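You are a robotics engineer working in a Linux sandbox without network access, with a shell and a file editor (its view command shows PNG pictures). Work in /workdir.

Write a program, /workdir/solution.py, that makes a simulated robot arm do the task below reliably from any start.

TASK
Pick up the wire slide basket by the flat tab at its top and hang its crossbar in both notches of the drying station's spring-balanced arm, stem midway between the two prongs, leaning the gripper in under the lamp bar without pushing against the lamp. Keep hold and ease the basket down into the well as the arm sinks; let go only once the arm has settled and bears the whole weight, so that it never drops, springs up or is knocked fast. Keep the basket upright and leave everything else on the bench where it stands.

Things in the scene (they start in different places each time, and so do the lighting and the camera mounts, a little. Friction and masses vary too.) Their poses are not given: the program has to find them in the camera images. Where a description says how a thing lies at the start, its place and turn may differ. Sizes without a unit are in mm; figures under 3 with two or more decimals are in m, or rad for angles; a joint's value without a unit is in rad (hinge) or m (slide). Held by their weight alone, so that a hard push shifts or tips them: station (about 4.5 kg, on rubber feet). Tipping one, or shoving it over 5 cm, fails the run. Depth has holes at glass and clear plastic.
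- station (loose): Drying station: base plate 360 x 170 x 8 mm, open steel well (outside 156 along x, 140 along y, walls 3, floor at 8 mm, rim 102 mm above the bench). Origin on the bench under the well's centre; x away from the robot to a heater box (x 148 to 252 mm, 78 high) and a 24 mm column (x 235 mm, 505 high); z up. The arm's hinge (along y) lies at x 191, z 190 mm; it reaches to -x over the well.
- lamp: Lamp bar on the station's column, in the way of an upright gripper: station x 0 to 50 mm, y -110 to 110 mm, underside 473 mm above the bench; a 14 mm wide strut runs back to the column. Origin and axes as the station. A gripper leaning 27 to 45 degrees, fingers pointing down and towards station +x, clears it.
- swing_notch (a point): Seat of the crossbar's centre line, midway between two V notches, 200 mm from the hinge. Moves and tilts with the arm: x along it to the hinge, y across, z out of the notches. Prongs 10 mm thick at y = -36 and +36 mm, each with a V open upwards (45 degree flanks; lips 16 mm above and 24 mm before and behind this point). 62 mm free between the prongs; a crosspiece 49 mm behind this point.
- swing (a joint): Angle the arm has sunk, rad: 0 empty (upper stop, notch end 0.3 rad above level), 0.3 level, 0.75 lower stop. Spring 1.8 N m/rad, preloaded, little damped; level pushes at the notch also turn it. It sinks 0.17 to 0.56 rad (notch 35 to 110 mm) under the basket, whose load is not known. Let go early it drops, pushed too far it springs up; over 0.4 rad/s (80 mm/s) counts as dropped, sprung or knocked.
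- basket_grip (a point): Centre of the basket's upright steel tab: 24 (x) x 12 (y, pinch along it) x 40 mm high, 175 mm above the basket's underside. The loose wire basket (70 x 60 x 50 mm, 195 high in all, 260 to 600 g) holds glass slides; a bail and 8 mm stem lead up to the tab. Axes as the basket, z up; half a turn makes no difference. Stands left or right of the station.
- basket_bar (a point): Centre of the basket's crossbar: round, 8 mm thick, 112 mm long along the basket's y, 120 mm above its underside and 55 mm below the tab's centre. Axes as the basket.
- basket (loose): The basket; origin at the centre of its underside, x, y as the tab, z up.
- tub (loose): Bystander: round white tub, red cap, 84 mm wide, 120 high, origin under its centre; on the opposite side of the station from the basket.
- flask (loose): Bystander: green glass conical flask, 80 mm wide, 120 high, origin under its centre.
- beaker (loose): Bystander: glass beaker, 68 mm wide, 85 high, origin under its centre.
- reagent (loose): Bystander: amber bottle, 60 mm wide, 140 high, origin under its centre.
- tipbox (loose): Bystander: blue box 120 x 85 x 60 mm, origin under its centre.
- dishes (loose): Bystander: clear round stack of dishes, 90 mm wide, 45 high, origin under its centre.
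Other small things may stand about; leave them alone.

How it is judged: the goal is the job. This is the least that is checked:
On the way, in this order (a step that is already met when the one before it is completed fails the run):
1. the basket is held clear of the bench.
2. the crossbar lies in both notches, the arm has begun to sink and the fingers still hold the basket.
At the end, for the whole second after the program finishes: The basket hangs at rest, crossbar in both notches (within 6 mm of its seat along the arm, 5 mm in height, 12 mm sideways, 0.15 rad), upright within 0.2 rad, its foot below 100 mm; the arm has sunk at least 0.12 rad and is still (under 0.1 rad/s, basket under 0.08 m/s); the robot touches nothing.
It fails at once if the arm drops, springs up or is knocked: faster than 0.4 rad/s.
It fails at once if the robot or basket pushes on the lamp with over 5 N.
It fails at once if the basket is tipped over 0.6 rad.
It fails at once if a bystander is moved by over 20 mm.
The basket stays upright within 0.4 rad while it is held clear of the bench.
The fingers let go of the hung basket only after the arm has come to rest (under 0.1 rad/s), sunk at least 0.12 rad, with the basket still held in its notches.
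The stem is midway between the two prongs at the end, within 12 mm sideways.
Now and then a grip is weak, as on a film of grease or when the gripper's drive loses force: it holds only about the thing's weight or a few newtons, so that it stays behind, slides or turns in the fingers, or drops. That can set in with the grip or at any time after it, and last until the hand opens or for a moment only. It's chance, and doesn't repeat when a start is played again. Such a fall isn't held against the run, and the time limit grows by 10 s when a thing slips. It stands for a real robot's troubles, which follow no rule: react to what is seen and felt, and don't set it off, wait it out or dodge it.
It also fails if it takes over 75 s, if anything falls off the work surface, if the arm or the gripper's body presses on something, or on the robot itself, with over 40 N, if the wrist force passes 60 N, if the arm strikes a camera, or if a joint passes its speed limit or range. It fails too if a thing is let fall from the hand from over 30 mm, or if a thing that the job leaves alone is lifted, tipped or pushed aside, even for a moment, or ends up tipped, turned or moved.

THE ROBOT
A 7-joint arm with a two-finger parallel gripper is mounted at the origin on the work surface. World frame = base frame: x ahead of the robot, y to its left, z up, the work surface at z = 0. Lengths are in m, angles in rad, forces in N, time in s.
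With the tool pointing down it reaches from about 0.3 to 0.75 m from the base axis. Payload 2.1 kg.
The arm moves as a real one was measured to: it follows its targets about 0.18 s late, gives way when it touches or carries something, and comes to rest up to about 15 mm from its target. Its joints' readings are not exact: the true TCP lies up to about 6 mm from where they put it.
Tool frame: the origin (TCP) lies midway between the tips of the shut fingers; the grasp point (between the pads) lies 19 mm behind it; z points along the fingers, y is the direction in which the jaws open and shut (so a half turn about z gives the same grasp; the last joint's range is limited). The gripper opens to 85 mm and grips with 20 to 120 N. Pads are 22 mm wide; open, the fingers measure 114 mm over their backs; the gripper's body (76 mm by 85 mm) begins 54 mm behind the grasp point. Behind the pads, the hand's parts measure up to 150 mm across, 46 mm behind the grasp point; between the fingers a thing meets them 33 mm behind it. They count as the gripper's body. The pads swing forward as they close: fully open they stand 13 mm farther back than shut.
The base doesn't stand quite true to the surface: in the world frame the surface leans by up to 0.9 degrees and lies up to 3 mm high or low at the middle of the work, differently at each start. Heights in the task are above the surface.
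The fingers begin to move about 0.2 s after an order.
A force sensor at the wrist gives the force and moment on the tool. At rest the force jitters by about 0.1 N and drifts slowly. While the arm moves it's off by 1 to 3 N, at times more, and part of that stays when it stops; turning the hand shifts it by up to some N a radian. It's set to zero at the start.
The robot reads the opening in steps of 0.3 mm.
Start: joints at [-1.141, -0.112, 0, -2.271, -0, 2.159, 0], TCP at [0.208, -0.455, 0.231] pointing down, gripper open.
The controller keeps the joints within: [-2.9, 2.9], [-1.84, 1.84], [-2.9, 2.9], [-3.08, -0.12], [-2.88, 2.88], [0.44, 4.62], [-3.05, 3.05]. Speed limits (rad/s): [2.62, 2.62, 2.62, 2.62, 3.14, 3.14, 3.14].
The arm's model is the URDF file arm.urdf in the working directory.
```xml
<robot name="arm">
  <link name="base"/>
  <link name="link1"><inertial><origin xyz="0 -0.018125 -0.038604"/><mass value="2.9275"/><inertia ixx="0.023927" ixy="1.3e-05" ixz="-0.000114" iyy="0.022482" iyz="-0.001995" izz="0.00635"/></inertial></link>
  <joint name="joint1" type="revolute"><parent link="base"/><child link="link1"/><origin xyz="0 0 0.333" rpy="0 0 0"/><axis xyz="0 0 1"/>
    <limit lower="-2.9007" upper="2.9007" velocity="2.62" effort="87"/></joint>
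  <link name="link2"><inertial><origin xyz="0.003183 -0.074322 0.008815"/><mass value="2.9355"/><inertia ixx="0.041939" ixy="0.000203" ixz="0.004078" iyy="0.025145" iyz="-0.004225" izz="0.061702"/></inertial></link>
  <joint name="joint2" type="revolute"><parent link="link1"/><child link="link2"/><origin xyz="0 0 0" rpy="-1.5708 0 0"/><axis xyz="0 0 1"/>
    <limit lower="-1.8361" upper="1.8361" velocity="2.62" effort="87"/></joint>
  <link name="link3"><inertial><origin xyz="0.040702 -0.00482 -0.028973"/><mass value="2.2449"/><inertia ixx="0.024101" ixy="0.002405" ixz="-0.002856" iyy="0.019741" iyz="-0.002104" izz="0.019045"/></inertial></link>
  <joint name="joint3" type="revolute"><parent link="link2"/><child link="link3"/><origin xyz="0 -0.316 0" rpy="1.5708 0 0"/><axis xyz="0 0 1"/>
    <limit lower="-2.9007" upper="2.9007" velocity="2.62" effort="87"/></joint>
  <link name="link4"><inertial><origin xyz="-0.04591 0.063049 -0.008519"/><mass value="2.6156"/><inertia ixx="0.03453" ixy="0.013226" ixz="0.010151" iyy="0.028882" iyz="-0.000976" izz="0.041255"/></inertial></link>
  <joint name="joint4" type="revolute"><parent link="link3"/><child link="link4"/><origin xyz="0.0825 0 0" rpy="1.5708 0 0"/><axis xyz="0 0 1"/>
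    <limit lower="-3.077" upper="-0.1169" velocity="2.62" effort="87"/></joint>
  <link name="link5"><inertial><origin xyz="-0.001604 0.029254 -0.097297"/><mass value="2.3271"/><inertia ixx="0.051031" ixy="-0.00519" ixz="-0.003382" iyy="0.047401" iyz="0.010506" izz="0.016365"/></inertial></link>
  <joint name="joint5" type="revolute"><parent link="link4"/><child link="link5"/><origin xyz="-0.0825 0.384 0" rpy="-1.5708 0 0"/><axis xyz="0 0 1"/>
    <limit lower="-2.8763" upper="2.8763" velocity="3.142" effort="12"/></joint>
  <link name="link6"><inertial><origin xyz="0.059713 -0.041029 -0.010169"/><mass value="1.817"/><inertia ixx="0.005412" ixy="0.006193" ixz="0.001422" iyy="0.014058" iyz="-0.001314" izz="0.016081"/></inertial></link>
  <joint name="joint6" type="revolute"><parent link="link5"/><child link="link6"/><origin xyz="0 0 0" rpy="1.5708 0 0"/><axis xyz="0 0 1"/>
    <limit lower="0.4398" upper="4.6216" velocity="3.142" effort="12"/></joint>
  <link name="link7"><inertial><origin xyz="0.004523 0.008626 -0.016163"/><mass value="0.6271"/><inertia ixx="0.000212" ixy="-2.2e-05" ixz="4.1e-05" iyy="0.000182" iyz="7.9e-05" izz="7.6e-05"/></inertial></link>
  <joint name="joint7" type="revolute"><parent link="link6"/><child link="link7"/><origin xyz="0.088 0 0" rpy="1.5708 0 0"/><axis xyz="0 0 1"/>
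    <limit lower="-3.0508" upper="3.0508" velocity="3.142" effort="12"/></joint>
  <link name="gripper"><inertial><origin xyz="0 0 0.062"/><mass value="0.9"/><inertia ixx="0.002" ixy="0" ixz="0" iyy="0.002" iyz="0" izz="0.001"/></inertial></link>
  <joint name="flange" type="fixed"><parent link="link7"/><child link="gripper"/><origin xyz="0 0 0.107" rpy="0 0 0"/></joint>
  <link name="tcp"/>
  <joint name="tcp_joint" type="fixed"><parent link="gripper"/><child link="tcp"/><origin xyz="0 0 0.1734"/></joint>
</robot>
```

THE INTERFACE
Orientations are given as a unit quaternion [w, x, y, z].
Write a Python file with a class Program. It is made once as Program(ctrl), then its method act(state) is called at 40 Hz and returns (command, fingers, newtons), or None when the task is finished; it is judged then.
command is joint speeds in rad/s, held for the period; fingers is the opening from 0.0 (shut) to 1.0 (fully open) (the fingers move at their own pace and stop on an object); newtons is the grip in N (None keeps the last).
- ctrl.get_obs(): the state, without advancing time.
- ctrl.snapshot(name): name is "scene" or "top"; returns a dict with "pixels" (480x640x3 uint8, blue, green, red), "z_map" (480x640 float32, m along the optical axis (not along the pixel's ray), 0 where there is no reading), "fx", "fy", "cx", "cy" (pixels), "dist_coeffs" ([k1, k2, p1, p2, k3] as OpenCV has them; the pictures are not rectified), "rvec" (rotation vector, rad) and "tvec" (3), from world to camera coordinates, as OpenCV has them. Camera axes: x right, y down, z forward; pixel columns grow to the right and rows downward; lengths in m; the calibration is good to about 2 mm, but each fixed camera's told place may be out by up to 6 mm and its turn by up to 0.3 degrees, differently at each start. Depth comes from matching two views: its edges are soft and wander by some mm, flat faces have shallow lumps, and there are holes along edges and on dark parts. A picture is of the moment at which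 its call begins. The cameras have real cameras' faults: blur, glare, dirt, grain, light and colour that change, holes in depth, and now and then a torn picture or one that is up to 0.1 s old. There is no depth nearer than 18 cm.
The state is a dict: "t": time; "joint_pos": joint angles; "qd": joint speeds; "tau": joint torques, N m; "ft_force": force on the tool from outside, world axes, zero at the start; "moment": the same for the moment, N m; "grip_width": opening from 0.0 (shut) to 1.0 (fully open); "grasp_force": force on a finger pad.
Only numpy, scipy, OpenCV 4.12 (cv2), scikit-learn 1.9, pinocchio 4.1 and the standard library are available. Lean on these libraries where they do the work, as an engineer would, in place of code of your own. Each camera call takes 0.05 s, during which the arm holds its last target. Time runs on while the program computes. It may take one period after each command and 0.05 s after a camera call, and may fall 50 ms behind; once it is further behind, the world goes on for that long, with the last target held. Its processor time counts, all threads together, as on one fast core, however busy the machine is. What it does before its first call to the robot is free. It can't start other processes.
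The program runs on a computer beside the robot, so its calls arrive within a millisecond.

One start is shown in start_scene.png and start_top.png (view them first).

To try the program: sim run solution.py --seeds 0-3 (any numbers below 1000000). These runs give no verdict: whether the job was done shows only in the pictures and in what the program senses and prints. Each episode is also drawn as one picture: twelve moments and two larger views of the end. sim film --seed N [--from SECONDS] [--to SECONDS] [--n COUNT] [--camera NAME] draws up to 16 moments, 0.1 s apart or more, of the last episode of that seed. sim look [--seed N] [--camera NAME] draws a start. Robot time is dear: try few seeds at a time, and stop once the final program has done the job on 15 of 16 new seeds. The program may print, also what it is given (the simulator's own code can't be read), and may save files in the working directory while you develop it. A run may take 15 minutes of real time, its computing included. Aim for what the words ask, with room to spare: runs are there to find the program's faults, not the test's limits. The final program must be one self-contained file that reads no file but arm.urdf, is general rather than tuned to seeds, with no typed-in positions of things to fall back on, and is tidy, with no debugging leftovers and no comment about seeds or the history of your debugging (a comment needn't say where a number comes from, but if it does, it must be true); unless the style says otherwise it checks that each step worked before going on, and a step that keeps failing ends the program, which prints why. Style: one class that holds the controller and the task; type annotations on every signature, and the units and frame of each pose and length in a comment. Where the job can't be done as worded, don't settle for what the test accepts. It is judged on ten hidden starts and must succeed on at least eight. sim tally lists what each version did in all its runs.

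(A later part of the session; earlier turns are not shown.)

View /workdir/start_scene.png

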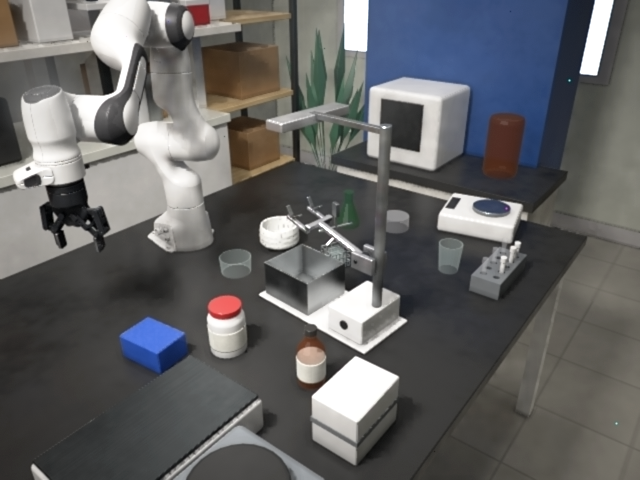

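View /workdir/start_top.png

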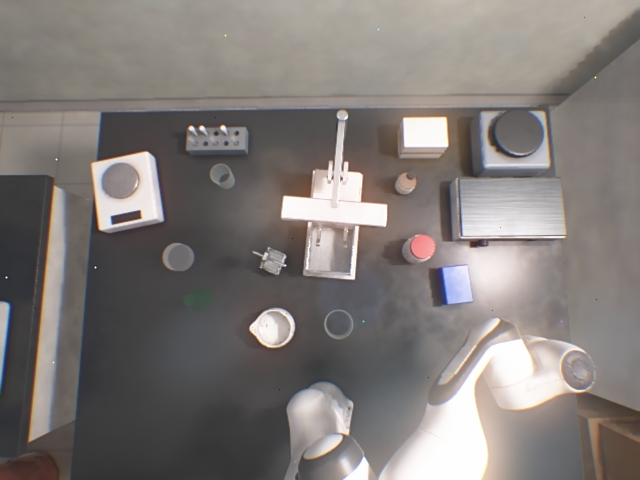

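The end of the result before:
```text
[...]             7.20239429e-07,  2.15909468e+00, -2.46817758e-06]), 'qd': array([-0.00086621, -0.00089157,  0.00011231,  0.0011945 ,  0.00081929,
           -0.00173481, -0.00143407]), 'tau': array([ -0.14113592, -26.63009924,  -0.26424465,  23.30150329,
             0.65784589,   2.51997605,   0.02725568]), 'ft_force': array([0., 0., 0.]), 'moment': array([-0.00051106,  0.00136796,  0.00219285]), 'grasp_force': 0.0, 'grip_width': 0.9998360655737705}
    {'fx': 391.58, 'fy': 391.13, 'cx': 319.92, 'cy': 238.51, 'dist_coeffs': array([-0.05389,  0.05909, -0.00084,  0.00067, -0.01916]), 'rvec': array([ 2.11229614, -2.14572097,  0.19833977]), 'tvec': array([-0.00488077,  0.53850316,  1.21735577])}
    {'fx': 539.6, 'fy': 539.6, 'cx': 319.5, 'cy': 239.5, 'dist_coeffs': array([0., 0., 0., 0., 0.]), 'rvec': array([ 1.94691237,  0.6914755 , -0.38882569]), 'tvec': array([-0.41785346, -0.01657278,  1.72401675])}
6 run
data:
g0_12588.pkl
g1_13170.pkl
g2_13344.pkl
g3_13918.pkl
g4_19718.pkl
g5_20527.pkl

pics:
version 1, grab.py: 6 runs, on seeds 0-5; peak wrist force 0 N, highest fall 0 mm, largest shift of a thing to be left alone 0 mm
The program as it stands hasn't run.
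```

```bash
cd /workdir/data; mv g2_* s0.pkl; mv g3_* s1.pkl; mv g1_* s2.pkl; mv g0_* s3.pkl; mv g4_* s4.pkl; mv g5_* s5.pkl; cd ..
cat > v1.py <<'E'
import numpy as np, pickle, cv2
T=[];S=[]
for i in range(6):
    d=pickle.load(open(f'data/s{i}.pkl','rb'))
    T.append(d['top'][0]['pixels']);S.append(d['scene'][0]['pixels'])
    for n in('top','scene'):
        s=d[n][0];R=cv2.Rodrigues(s['rvec'])[0];print(n,-R.T@s['tvec'])
cv2.imwrite('pics/t.png',np.vstack([np.hstack(T[:3]),np.hstack(T[3:])]))
cv2.imwrite('pics/s.png',np.vstack([np.hstack(S[:3]),np.hstack(S[3:])]))
d=pickle.load(open(f'data/s0.pkl','rb'))
rows=[]
for n,(x0,x1,y0,y1) in (('top',(230,410,100,300)),('scene',(240,420,100,350))):
    s=d[n][0]
    p=np.mean([k['pixels'] for k in d[n]],0).astype('u1')
    z=s['z_map'][y0:y1,x0:x1];lo,hi=np.percentile(z[z>0],[1,90])
    c=cv2.applyColorMap((np.clip((z-lo)/(hi-lo),0,1)*255).astype('u1'),cv2.COLORMAP_TURBO);c[z==0]=0
    cv2.imwrite(f'pics/z_{n}.png',cv2.resize(np.hstack([p[y0:y1,x0:x1],c]),None,fx=4.5,fy=4.5,interpolation=cv2.INTER_NEAREST))
E
python v1.py
```

View /workdir/pics/t.png

View /workdir/pics/s.png

View /workdir/pics/z_top.png

View /workdir/pics/z_scene.png

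```text
top [ 0.31836694 -0.02160244  1.2855695 ]
scene [ 1.26059271 -0.94993344  0.80300299]
top [3.16746488e-01 7.76861807e-04 1.30651749e+00]
scene [ 1.27267603 -0.96398106  0.76140035]
top [0.30850326 0.00303795 1.30830081]
scene [ 1.27759746 -0.94526044  0.78580066]
top [ 0.30551991 -0.00578539  1.30481212]
scene [ 1.2670355  -0.95592297  0.80018446]
top [ 0.31313213 -0.00993234  1.3122942 ]
scene [ 1.2834892  -0.92529205  0.79382251]
top [ 0.31084014 -0.00514117  1.29434019]
scene [ 1.26692579 -0.96555085  0.78084602]
```

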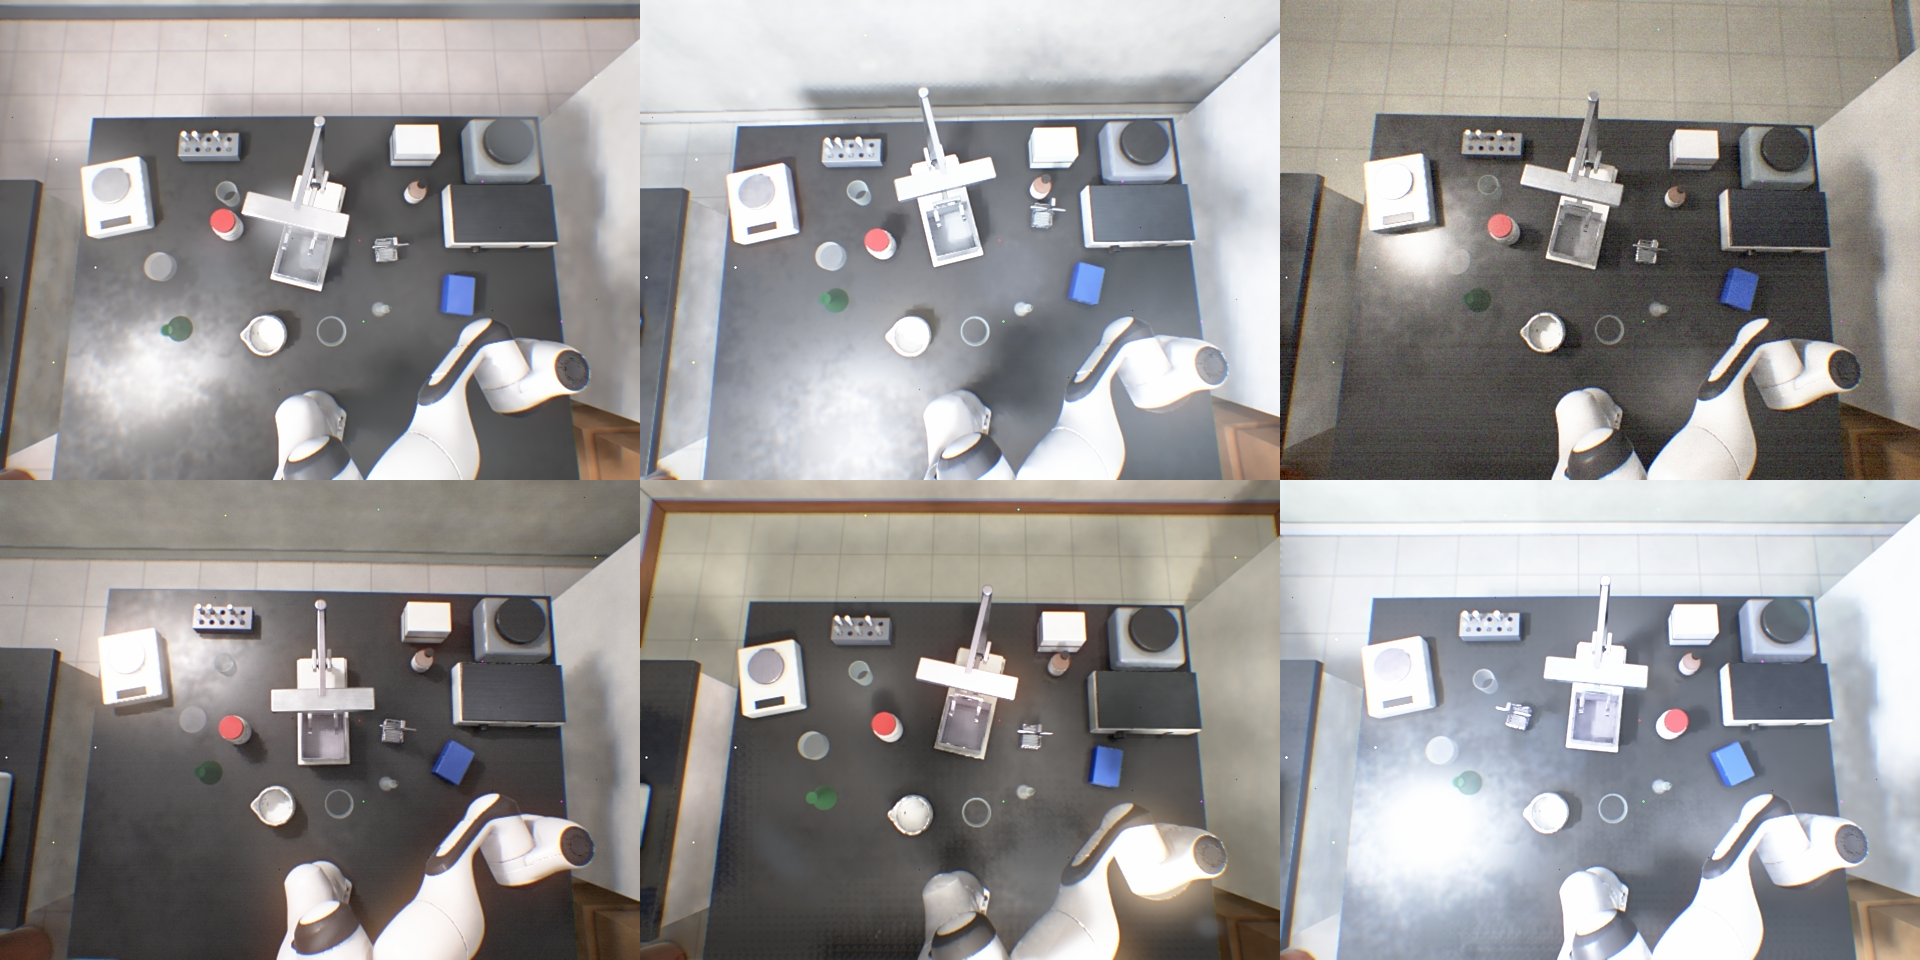

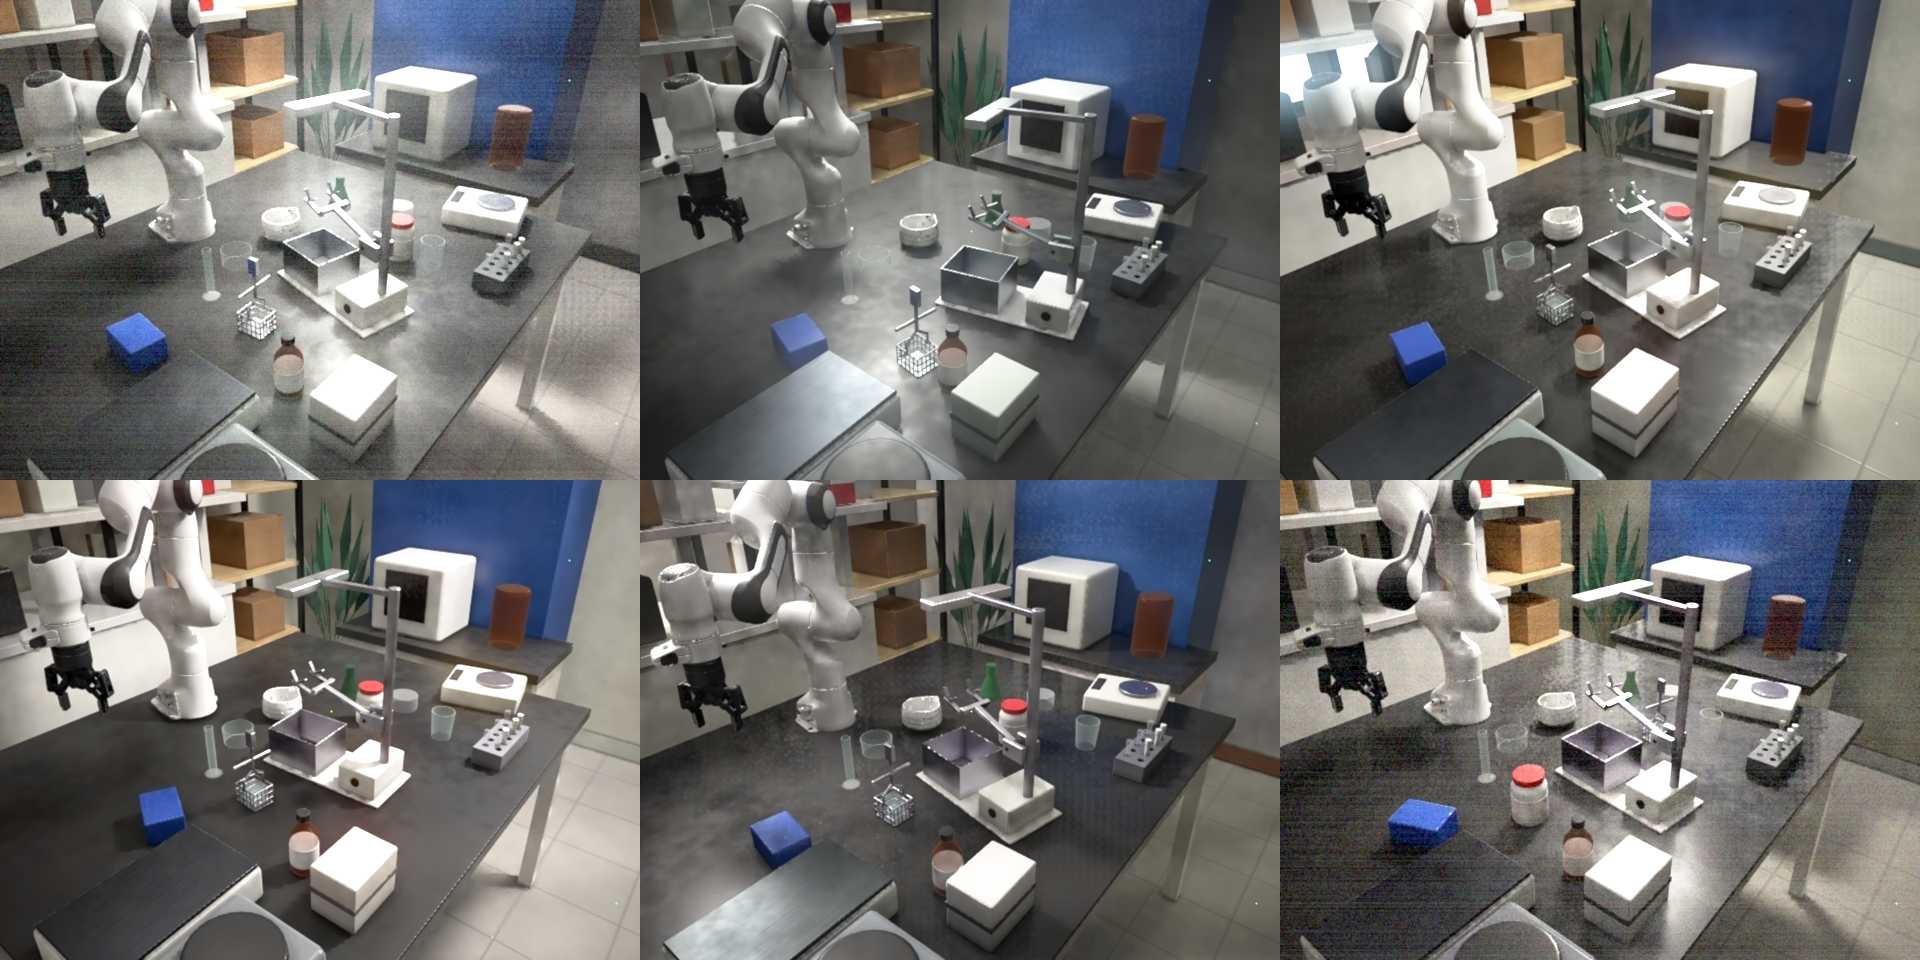

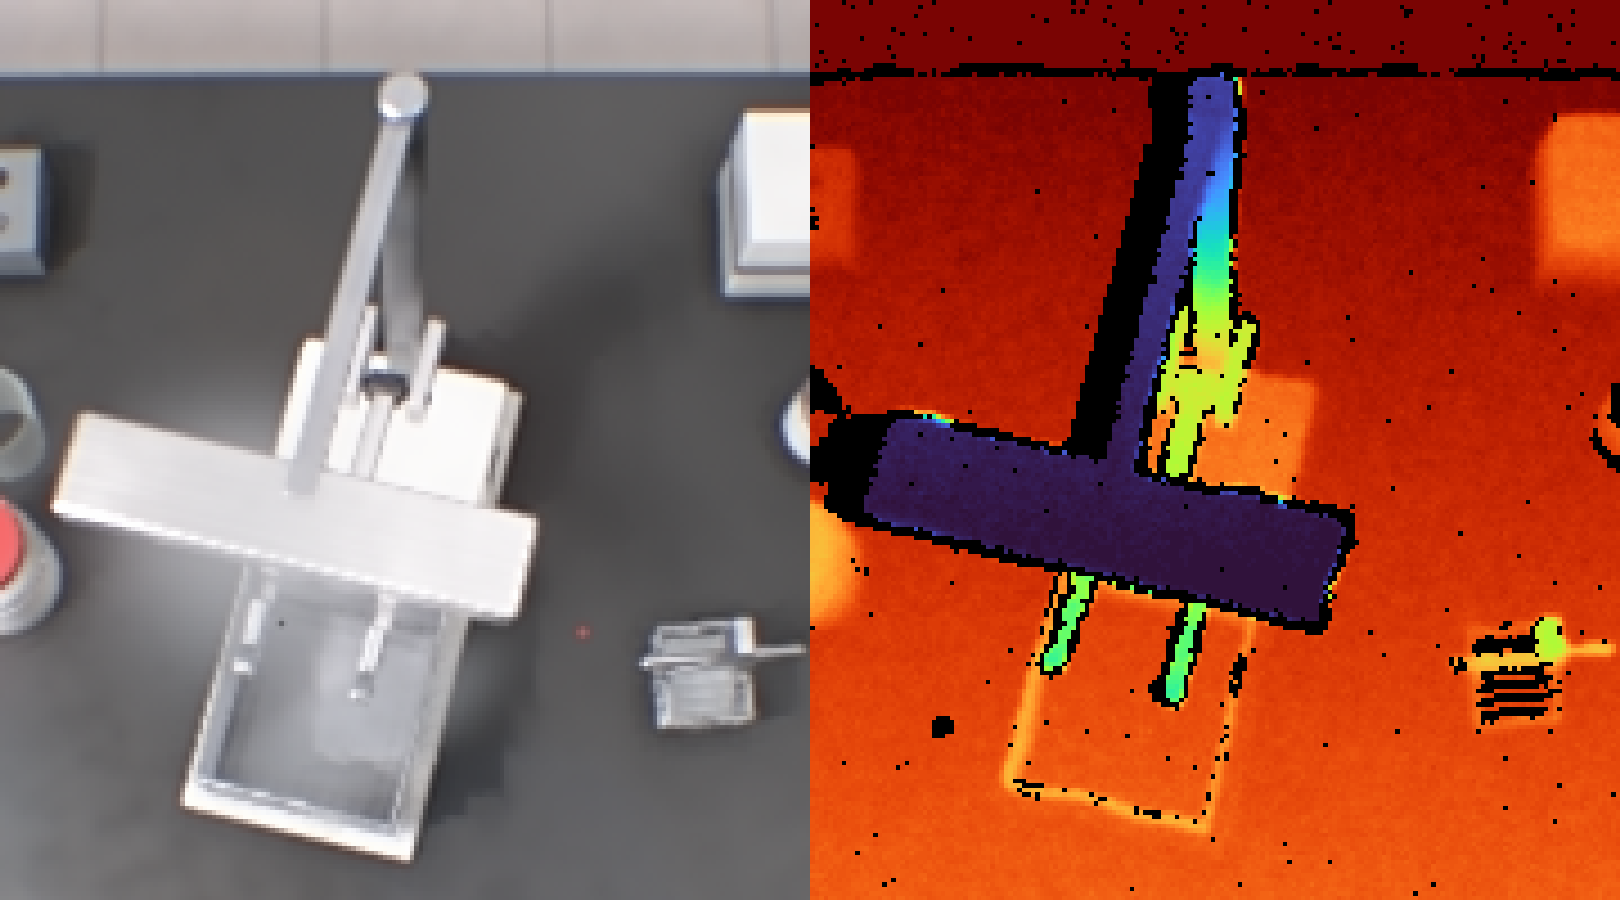

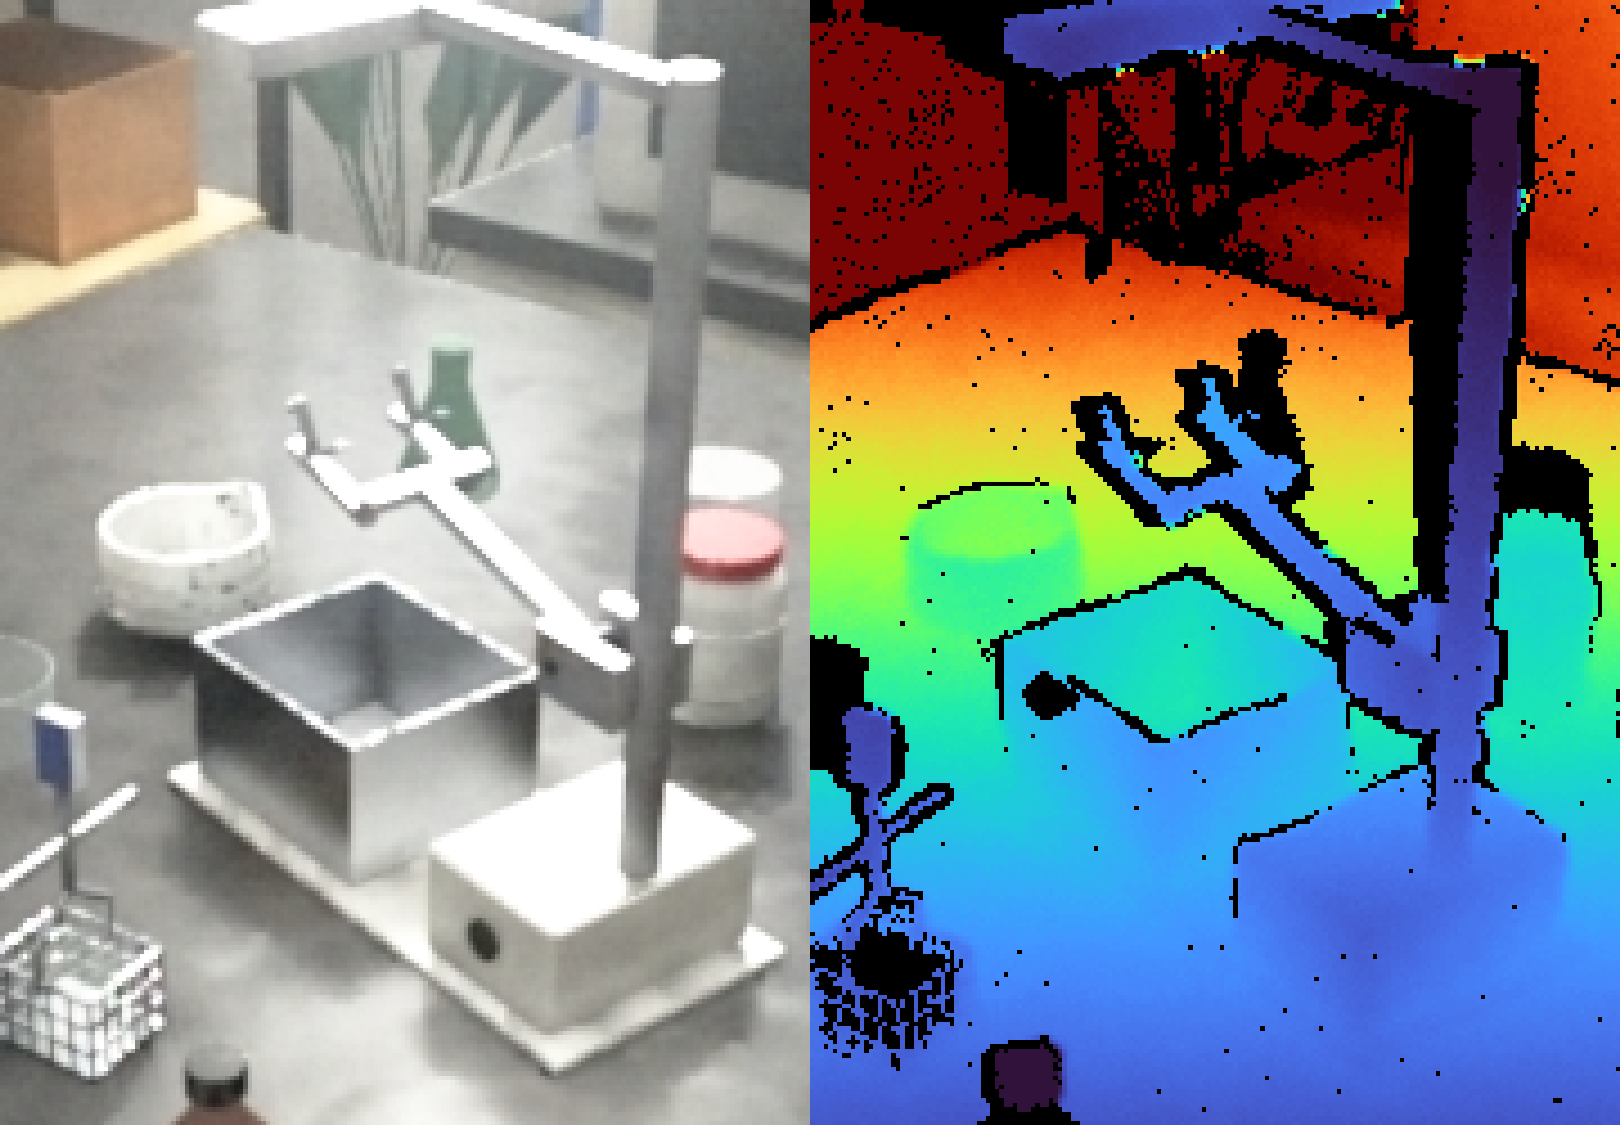

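```bash
cd /workdir; cat > lib.py <<'E'
import numpy as np, pickle, cv2
def cloud(shots):
    s=shots[0]
    Z=np.stack([k['z_map'] for k in shots]); n=(Z>0).sum(0)
    Zs=np.sort(np.where(Z>0,Z,99),0)
    z=0.5*(np.take_along_axis(Zs,np.maximum(n-1,0)[None]//2,0)[0]+np.take_along_axis(Zs,np.minimum(n//2,len(Z)-1)[None],0)[0]); z[n<max(1,len(Z)//3)]=0
    K=np.array([[s['fx'],0,s['cx']],[0,s['fy'],s['cy']],[0,0,1]])
    uv=np.stack(np.meshgrid(np.arange(640.),np.arange(480.)),-1).reshape(-1,1,2)
    r=cv2.undistortPoints(uv,K,s['dist_coeffs']).reshape(-1,2)
    P=np.c_[r,np.ones(len(r))]*z.reshape(-1,1)
    R=cv2.Rodrigues(s['rvec'])[0]
    return ((P-s['tvec'])@R)[z.ravel()>0]
def plane(P):
    Q=P[(abs(P[:,2])<.03)&(P[:,0]>.2)&(P[:,0]<.85)&(abs(P[:,1])<.45)]
    A=np.c_[Q[:,:2]-[.5,0],np.ones(len(Q))];m=np.ones(len(Q),bool)
    for t in(.01,.005,.004,.003):
        c=np.linalg.lstsq(A[m],Q[m,2],rcond=None)[0];m=abs(A@c-Q[:,2])<t
    return c,(A@c-Q[:,2])[m].std()
def plot(sets,ax,lim,sc):
    (a0,a1),(b0,b1)=lim
    im=np.full((int((b1-b0)*sc),int((a1-a0)*sc),3),255,'u1')
    for v in np.arange(np.ceil(a0*50),a1*50):cv2.line(im,(int((v/50-a0)*sc),0),(int((v/50-a0)*sc),9999),(225,)*3 if v%5 else (170,)*3)
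    for v in np.arange(np.ceil(b0*50),b1*50):cv2.line(im,(0,int((b1-v/50)*sc)),(9999,int((b1-v/50)*sc)),(225,)*3 if v%5 else (170,)*3)
    for P,c in sets:
        for p in P: cv2.circle(im,(int((p[ax[0]]-a0)*sc),int((b1-p[ax[1]])*sc)),1,c,-1)
    return im
E
cat > v2.py <<'E'
from lib import *
B=[]
for i in range(6):
    d=pickle.load(open(f'data/s{i}.pkl','rb'))
    C={n:cloud(d[n]) for n in('top','scene')}
    for n in C: print(i,n,*plane(C[n]))
    if i==3:
        S=[(P[(P[:,2]>.015)&(P[:,0]>.35)&(P[:,0]<.9)&(abs(P[:,1])<.125)],c) for P,c in zip(C.values(),((255,0,0),(0,0,255)))]
        cv2.imwrite('pics/a.png',np.hstack([plot(S,(0,2),((.38,.84),(0,.54)),2000),plot(S,(1,2),((-.14,.14),(0,.54)),2000)]))
    P=C['top'];m=P[(P[:,2]>.17)&(P[:,2]<.22)&(P[:,0]>.35)&(P[:,0]<.75)&(abs(P[:,1])<.35)&(abs(P[:,1])>.15)]
    c=np.median(m,0);print(c,len(m));c[2]=0
    S=[((P-c)[(np.abs(P-c)[:,:2]<.07).all(1)&(P[:,2]>.01)],k) for P,k in zip(C.values(),((255,0,0),(0,0,255)))]
    B.append(np.vstack([plot(S,(0,2),((-.07,.07),(0,.21)),2200),plot(S,(1,2),((-.07,.07),(0,.21)),2200),plot([(P[P[:,2]>.1],k) for P,k in S],(0,1),((-.07,.07),(-.07,.07)),2200)]))
cv2.imwrite('pics/b.png',np.hstack(B))
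E
python v2.py
```

View /workdir/pics/a.png

View /workdir/pics/b.png

```text
0 top [-0.00131461  0.00964805  0.00282881] 0.0014666802155098792
0 scene [-0.00455706  0.01189027  0.01555182] 0.0013164612337682397
[ 0.51336399 -0.22561031  0.1880116 ] 37
1 top [-0.0139507   0.00426503 -0.00564868] 0.0014789606843394391
1 scene [-0.01136555  0.00283656 -0.00296321] 0.0013093651550650021
[ 0.62605024 -0.27242023  0.18156914] 22
2 top [0.0058337  0.01112002 0.00143485] 0.0014792732039441414
2 scene [ 0.00319856  0.01615748 -0.000151  ] 0.0013348185310825685
[ 0.51062159 -0.16775378  0.18793901] 38
3 top [0.01451172 0.00155731 0.00053694] 0.0014871681245402447
3 scene [ 0.01548143  0.00224162 -0.00653865] 0.0012681334052006194
[ 0.48634469 -0.22449736  0.18813246] 38
4 top [-0.0105957  -0.00273578 -0.0024881 ] 0.0014931872628574142
4 scene [-0.01120965 -0.00215906  0.0091833 ] 0.0012648055378569043
[ 0.49799827 -0.22263219  0.18939212] 29
5 top [-0.00059173  0.01318785 -0.00251006] 0.001481606429655106
5 scene [-0.0029062   0.01134188 -0.0010773 ] 0.00130357747206886
[0.5494123  0.24958792 0.19009412] 42
```

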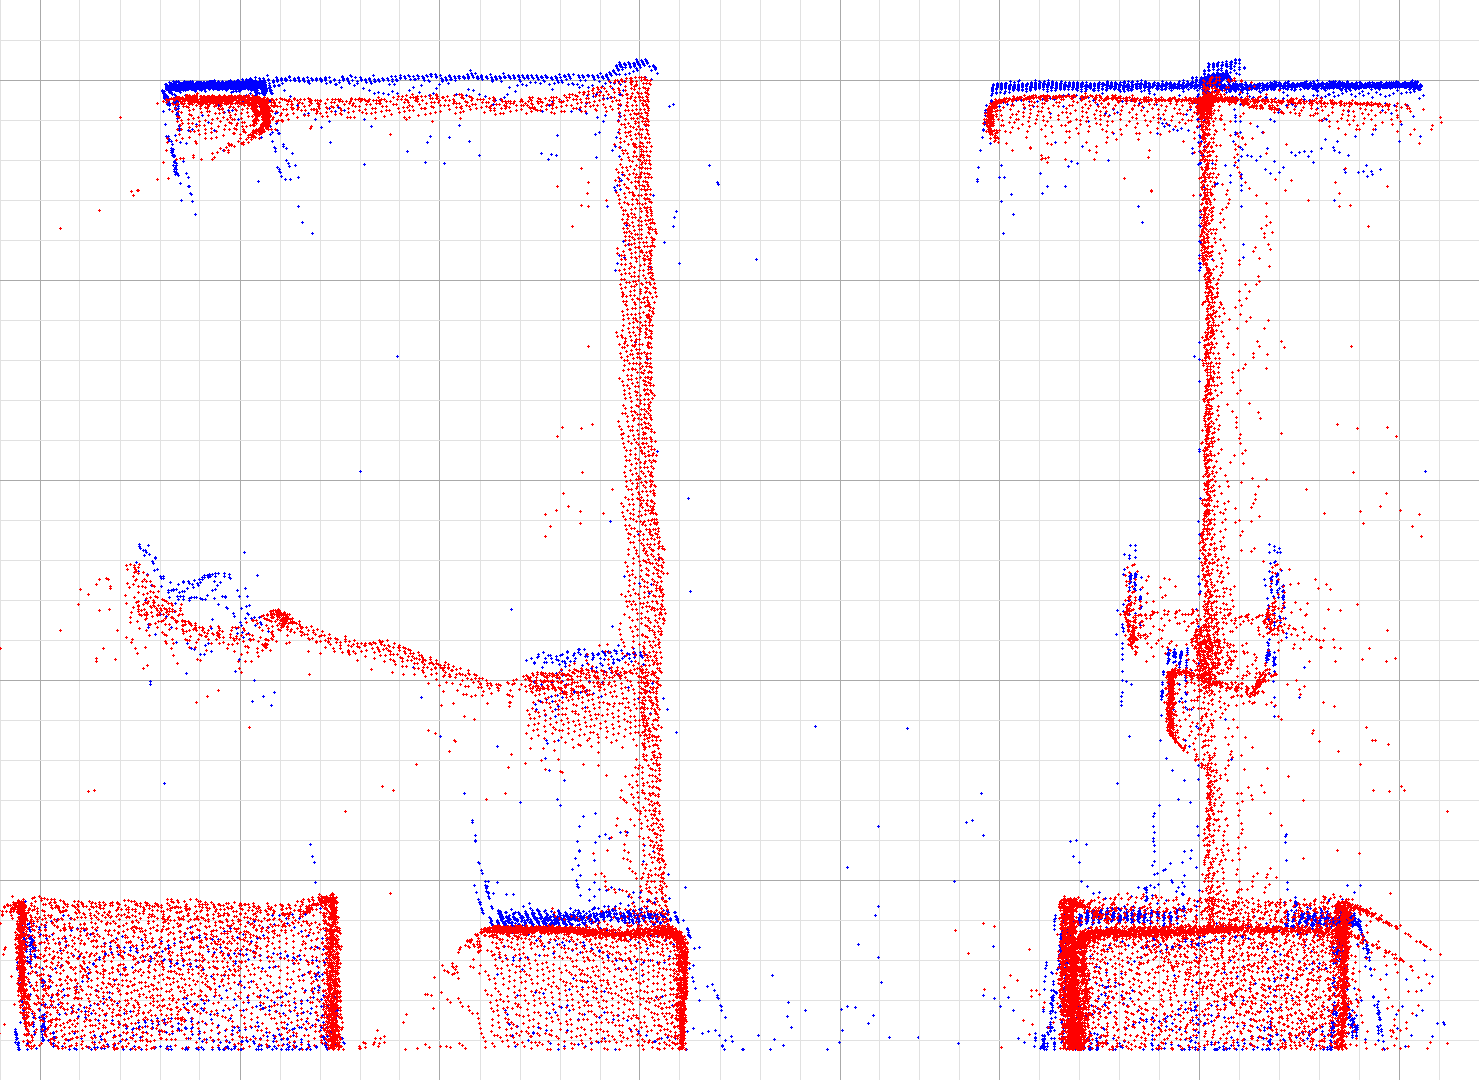

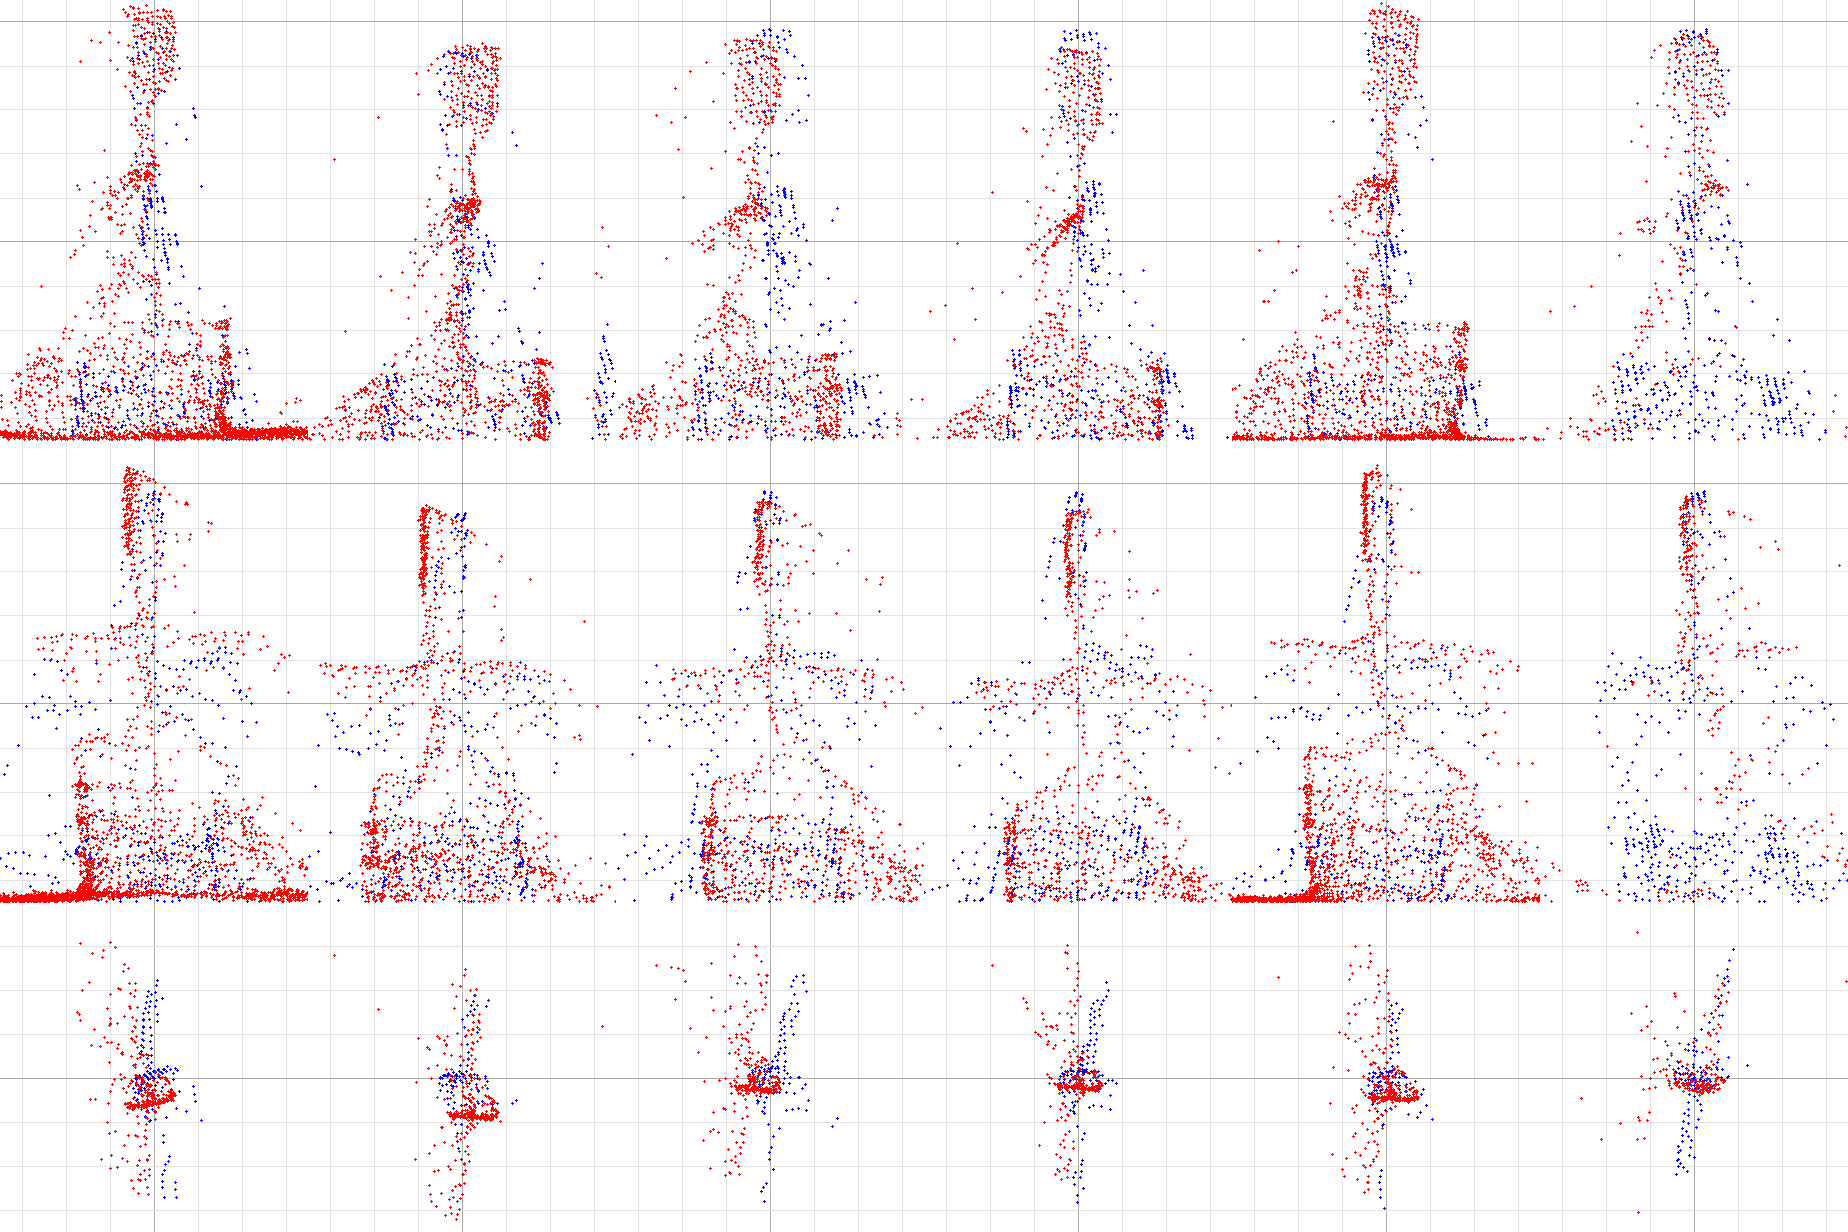

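```bash
cd /workdir; sim look --seed 1 --camera nosuch; cat > v3.py <<'E'
from lib import *
def crop(i,n,c,h=50):
    d=pickle.load(open(f'data/s{i}.pkl','rb'));s=d[n][0]
    p=np.mean([k['pixels'] for k in d[n]],0).astype('u1')
    return cv2.resize(p[c[1]-h:c[1]+h,c[0]-36:c[0]+36],None,fx=6,fy=6,interpolation=cv2.INTER_CUBIC)
cv2.imwrite('pics/a.png',np.vstack([np.hstack([crop(1,'scene',(276,330)),crop(3,'scene',(254,292)),crop(4,'scene',(252,304)),crop(0,'scene',(256,298))]),np.hstack([crop(1,'scene',(350,220)),crop(3,'scene',(320,205)),crop(4,'scene',(325,215)),crop(2,'scene',(355,210))])]))
E
python v3.py
```

View /workdir/pics/a.png

```text
refused: cameras: scene, top
```

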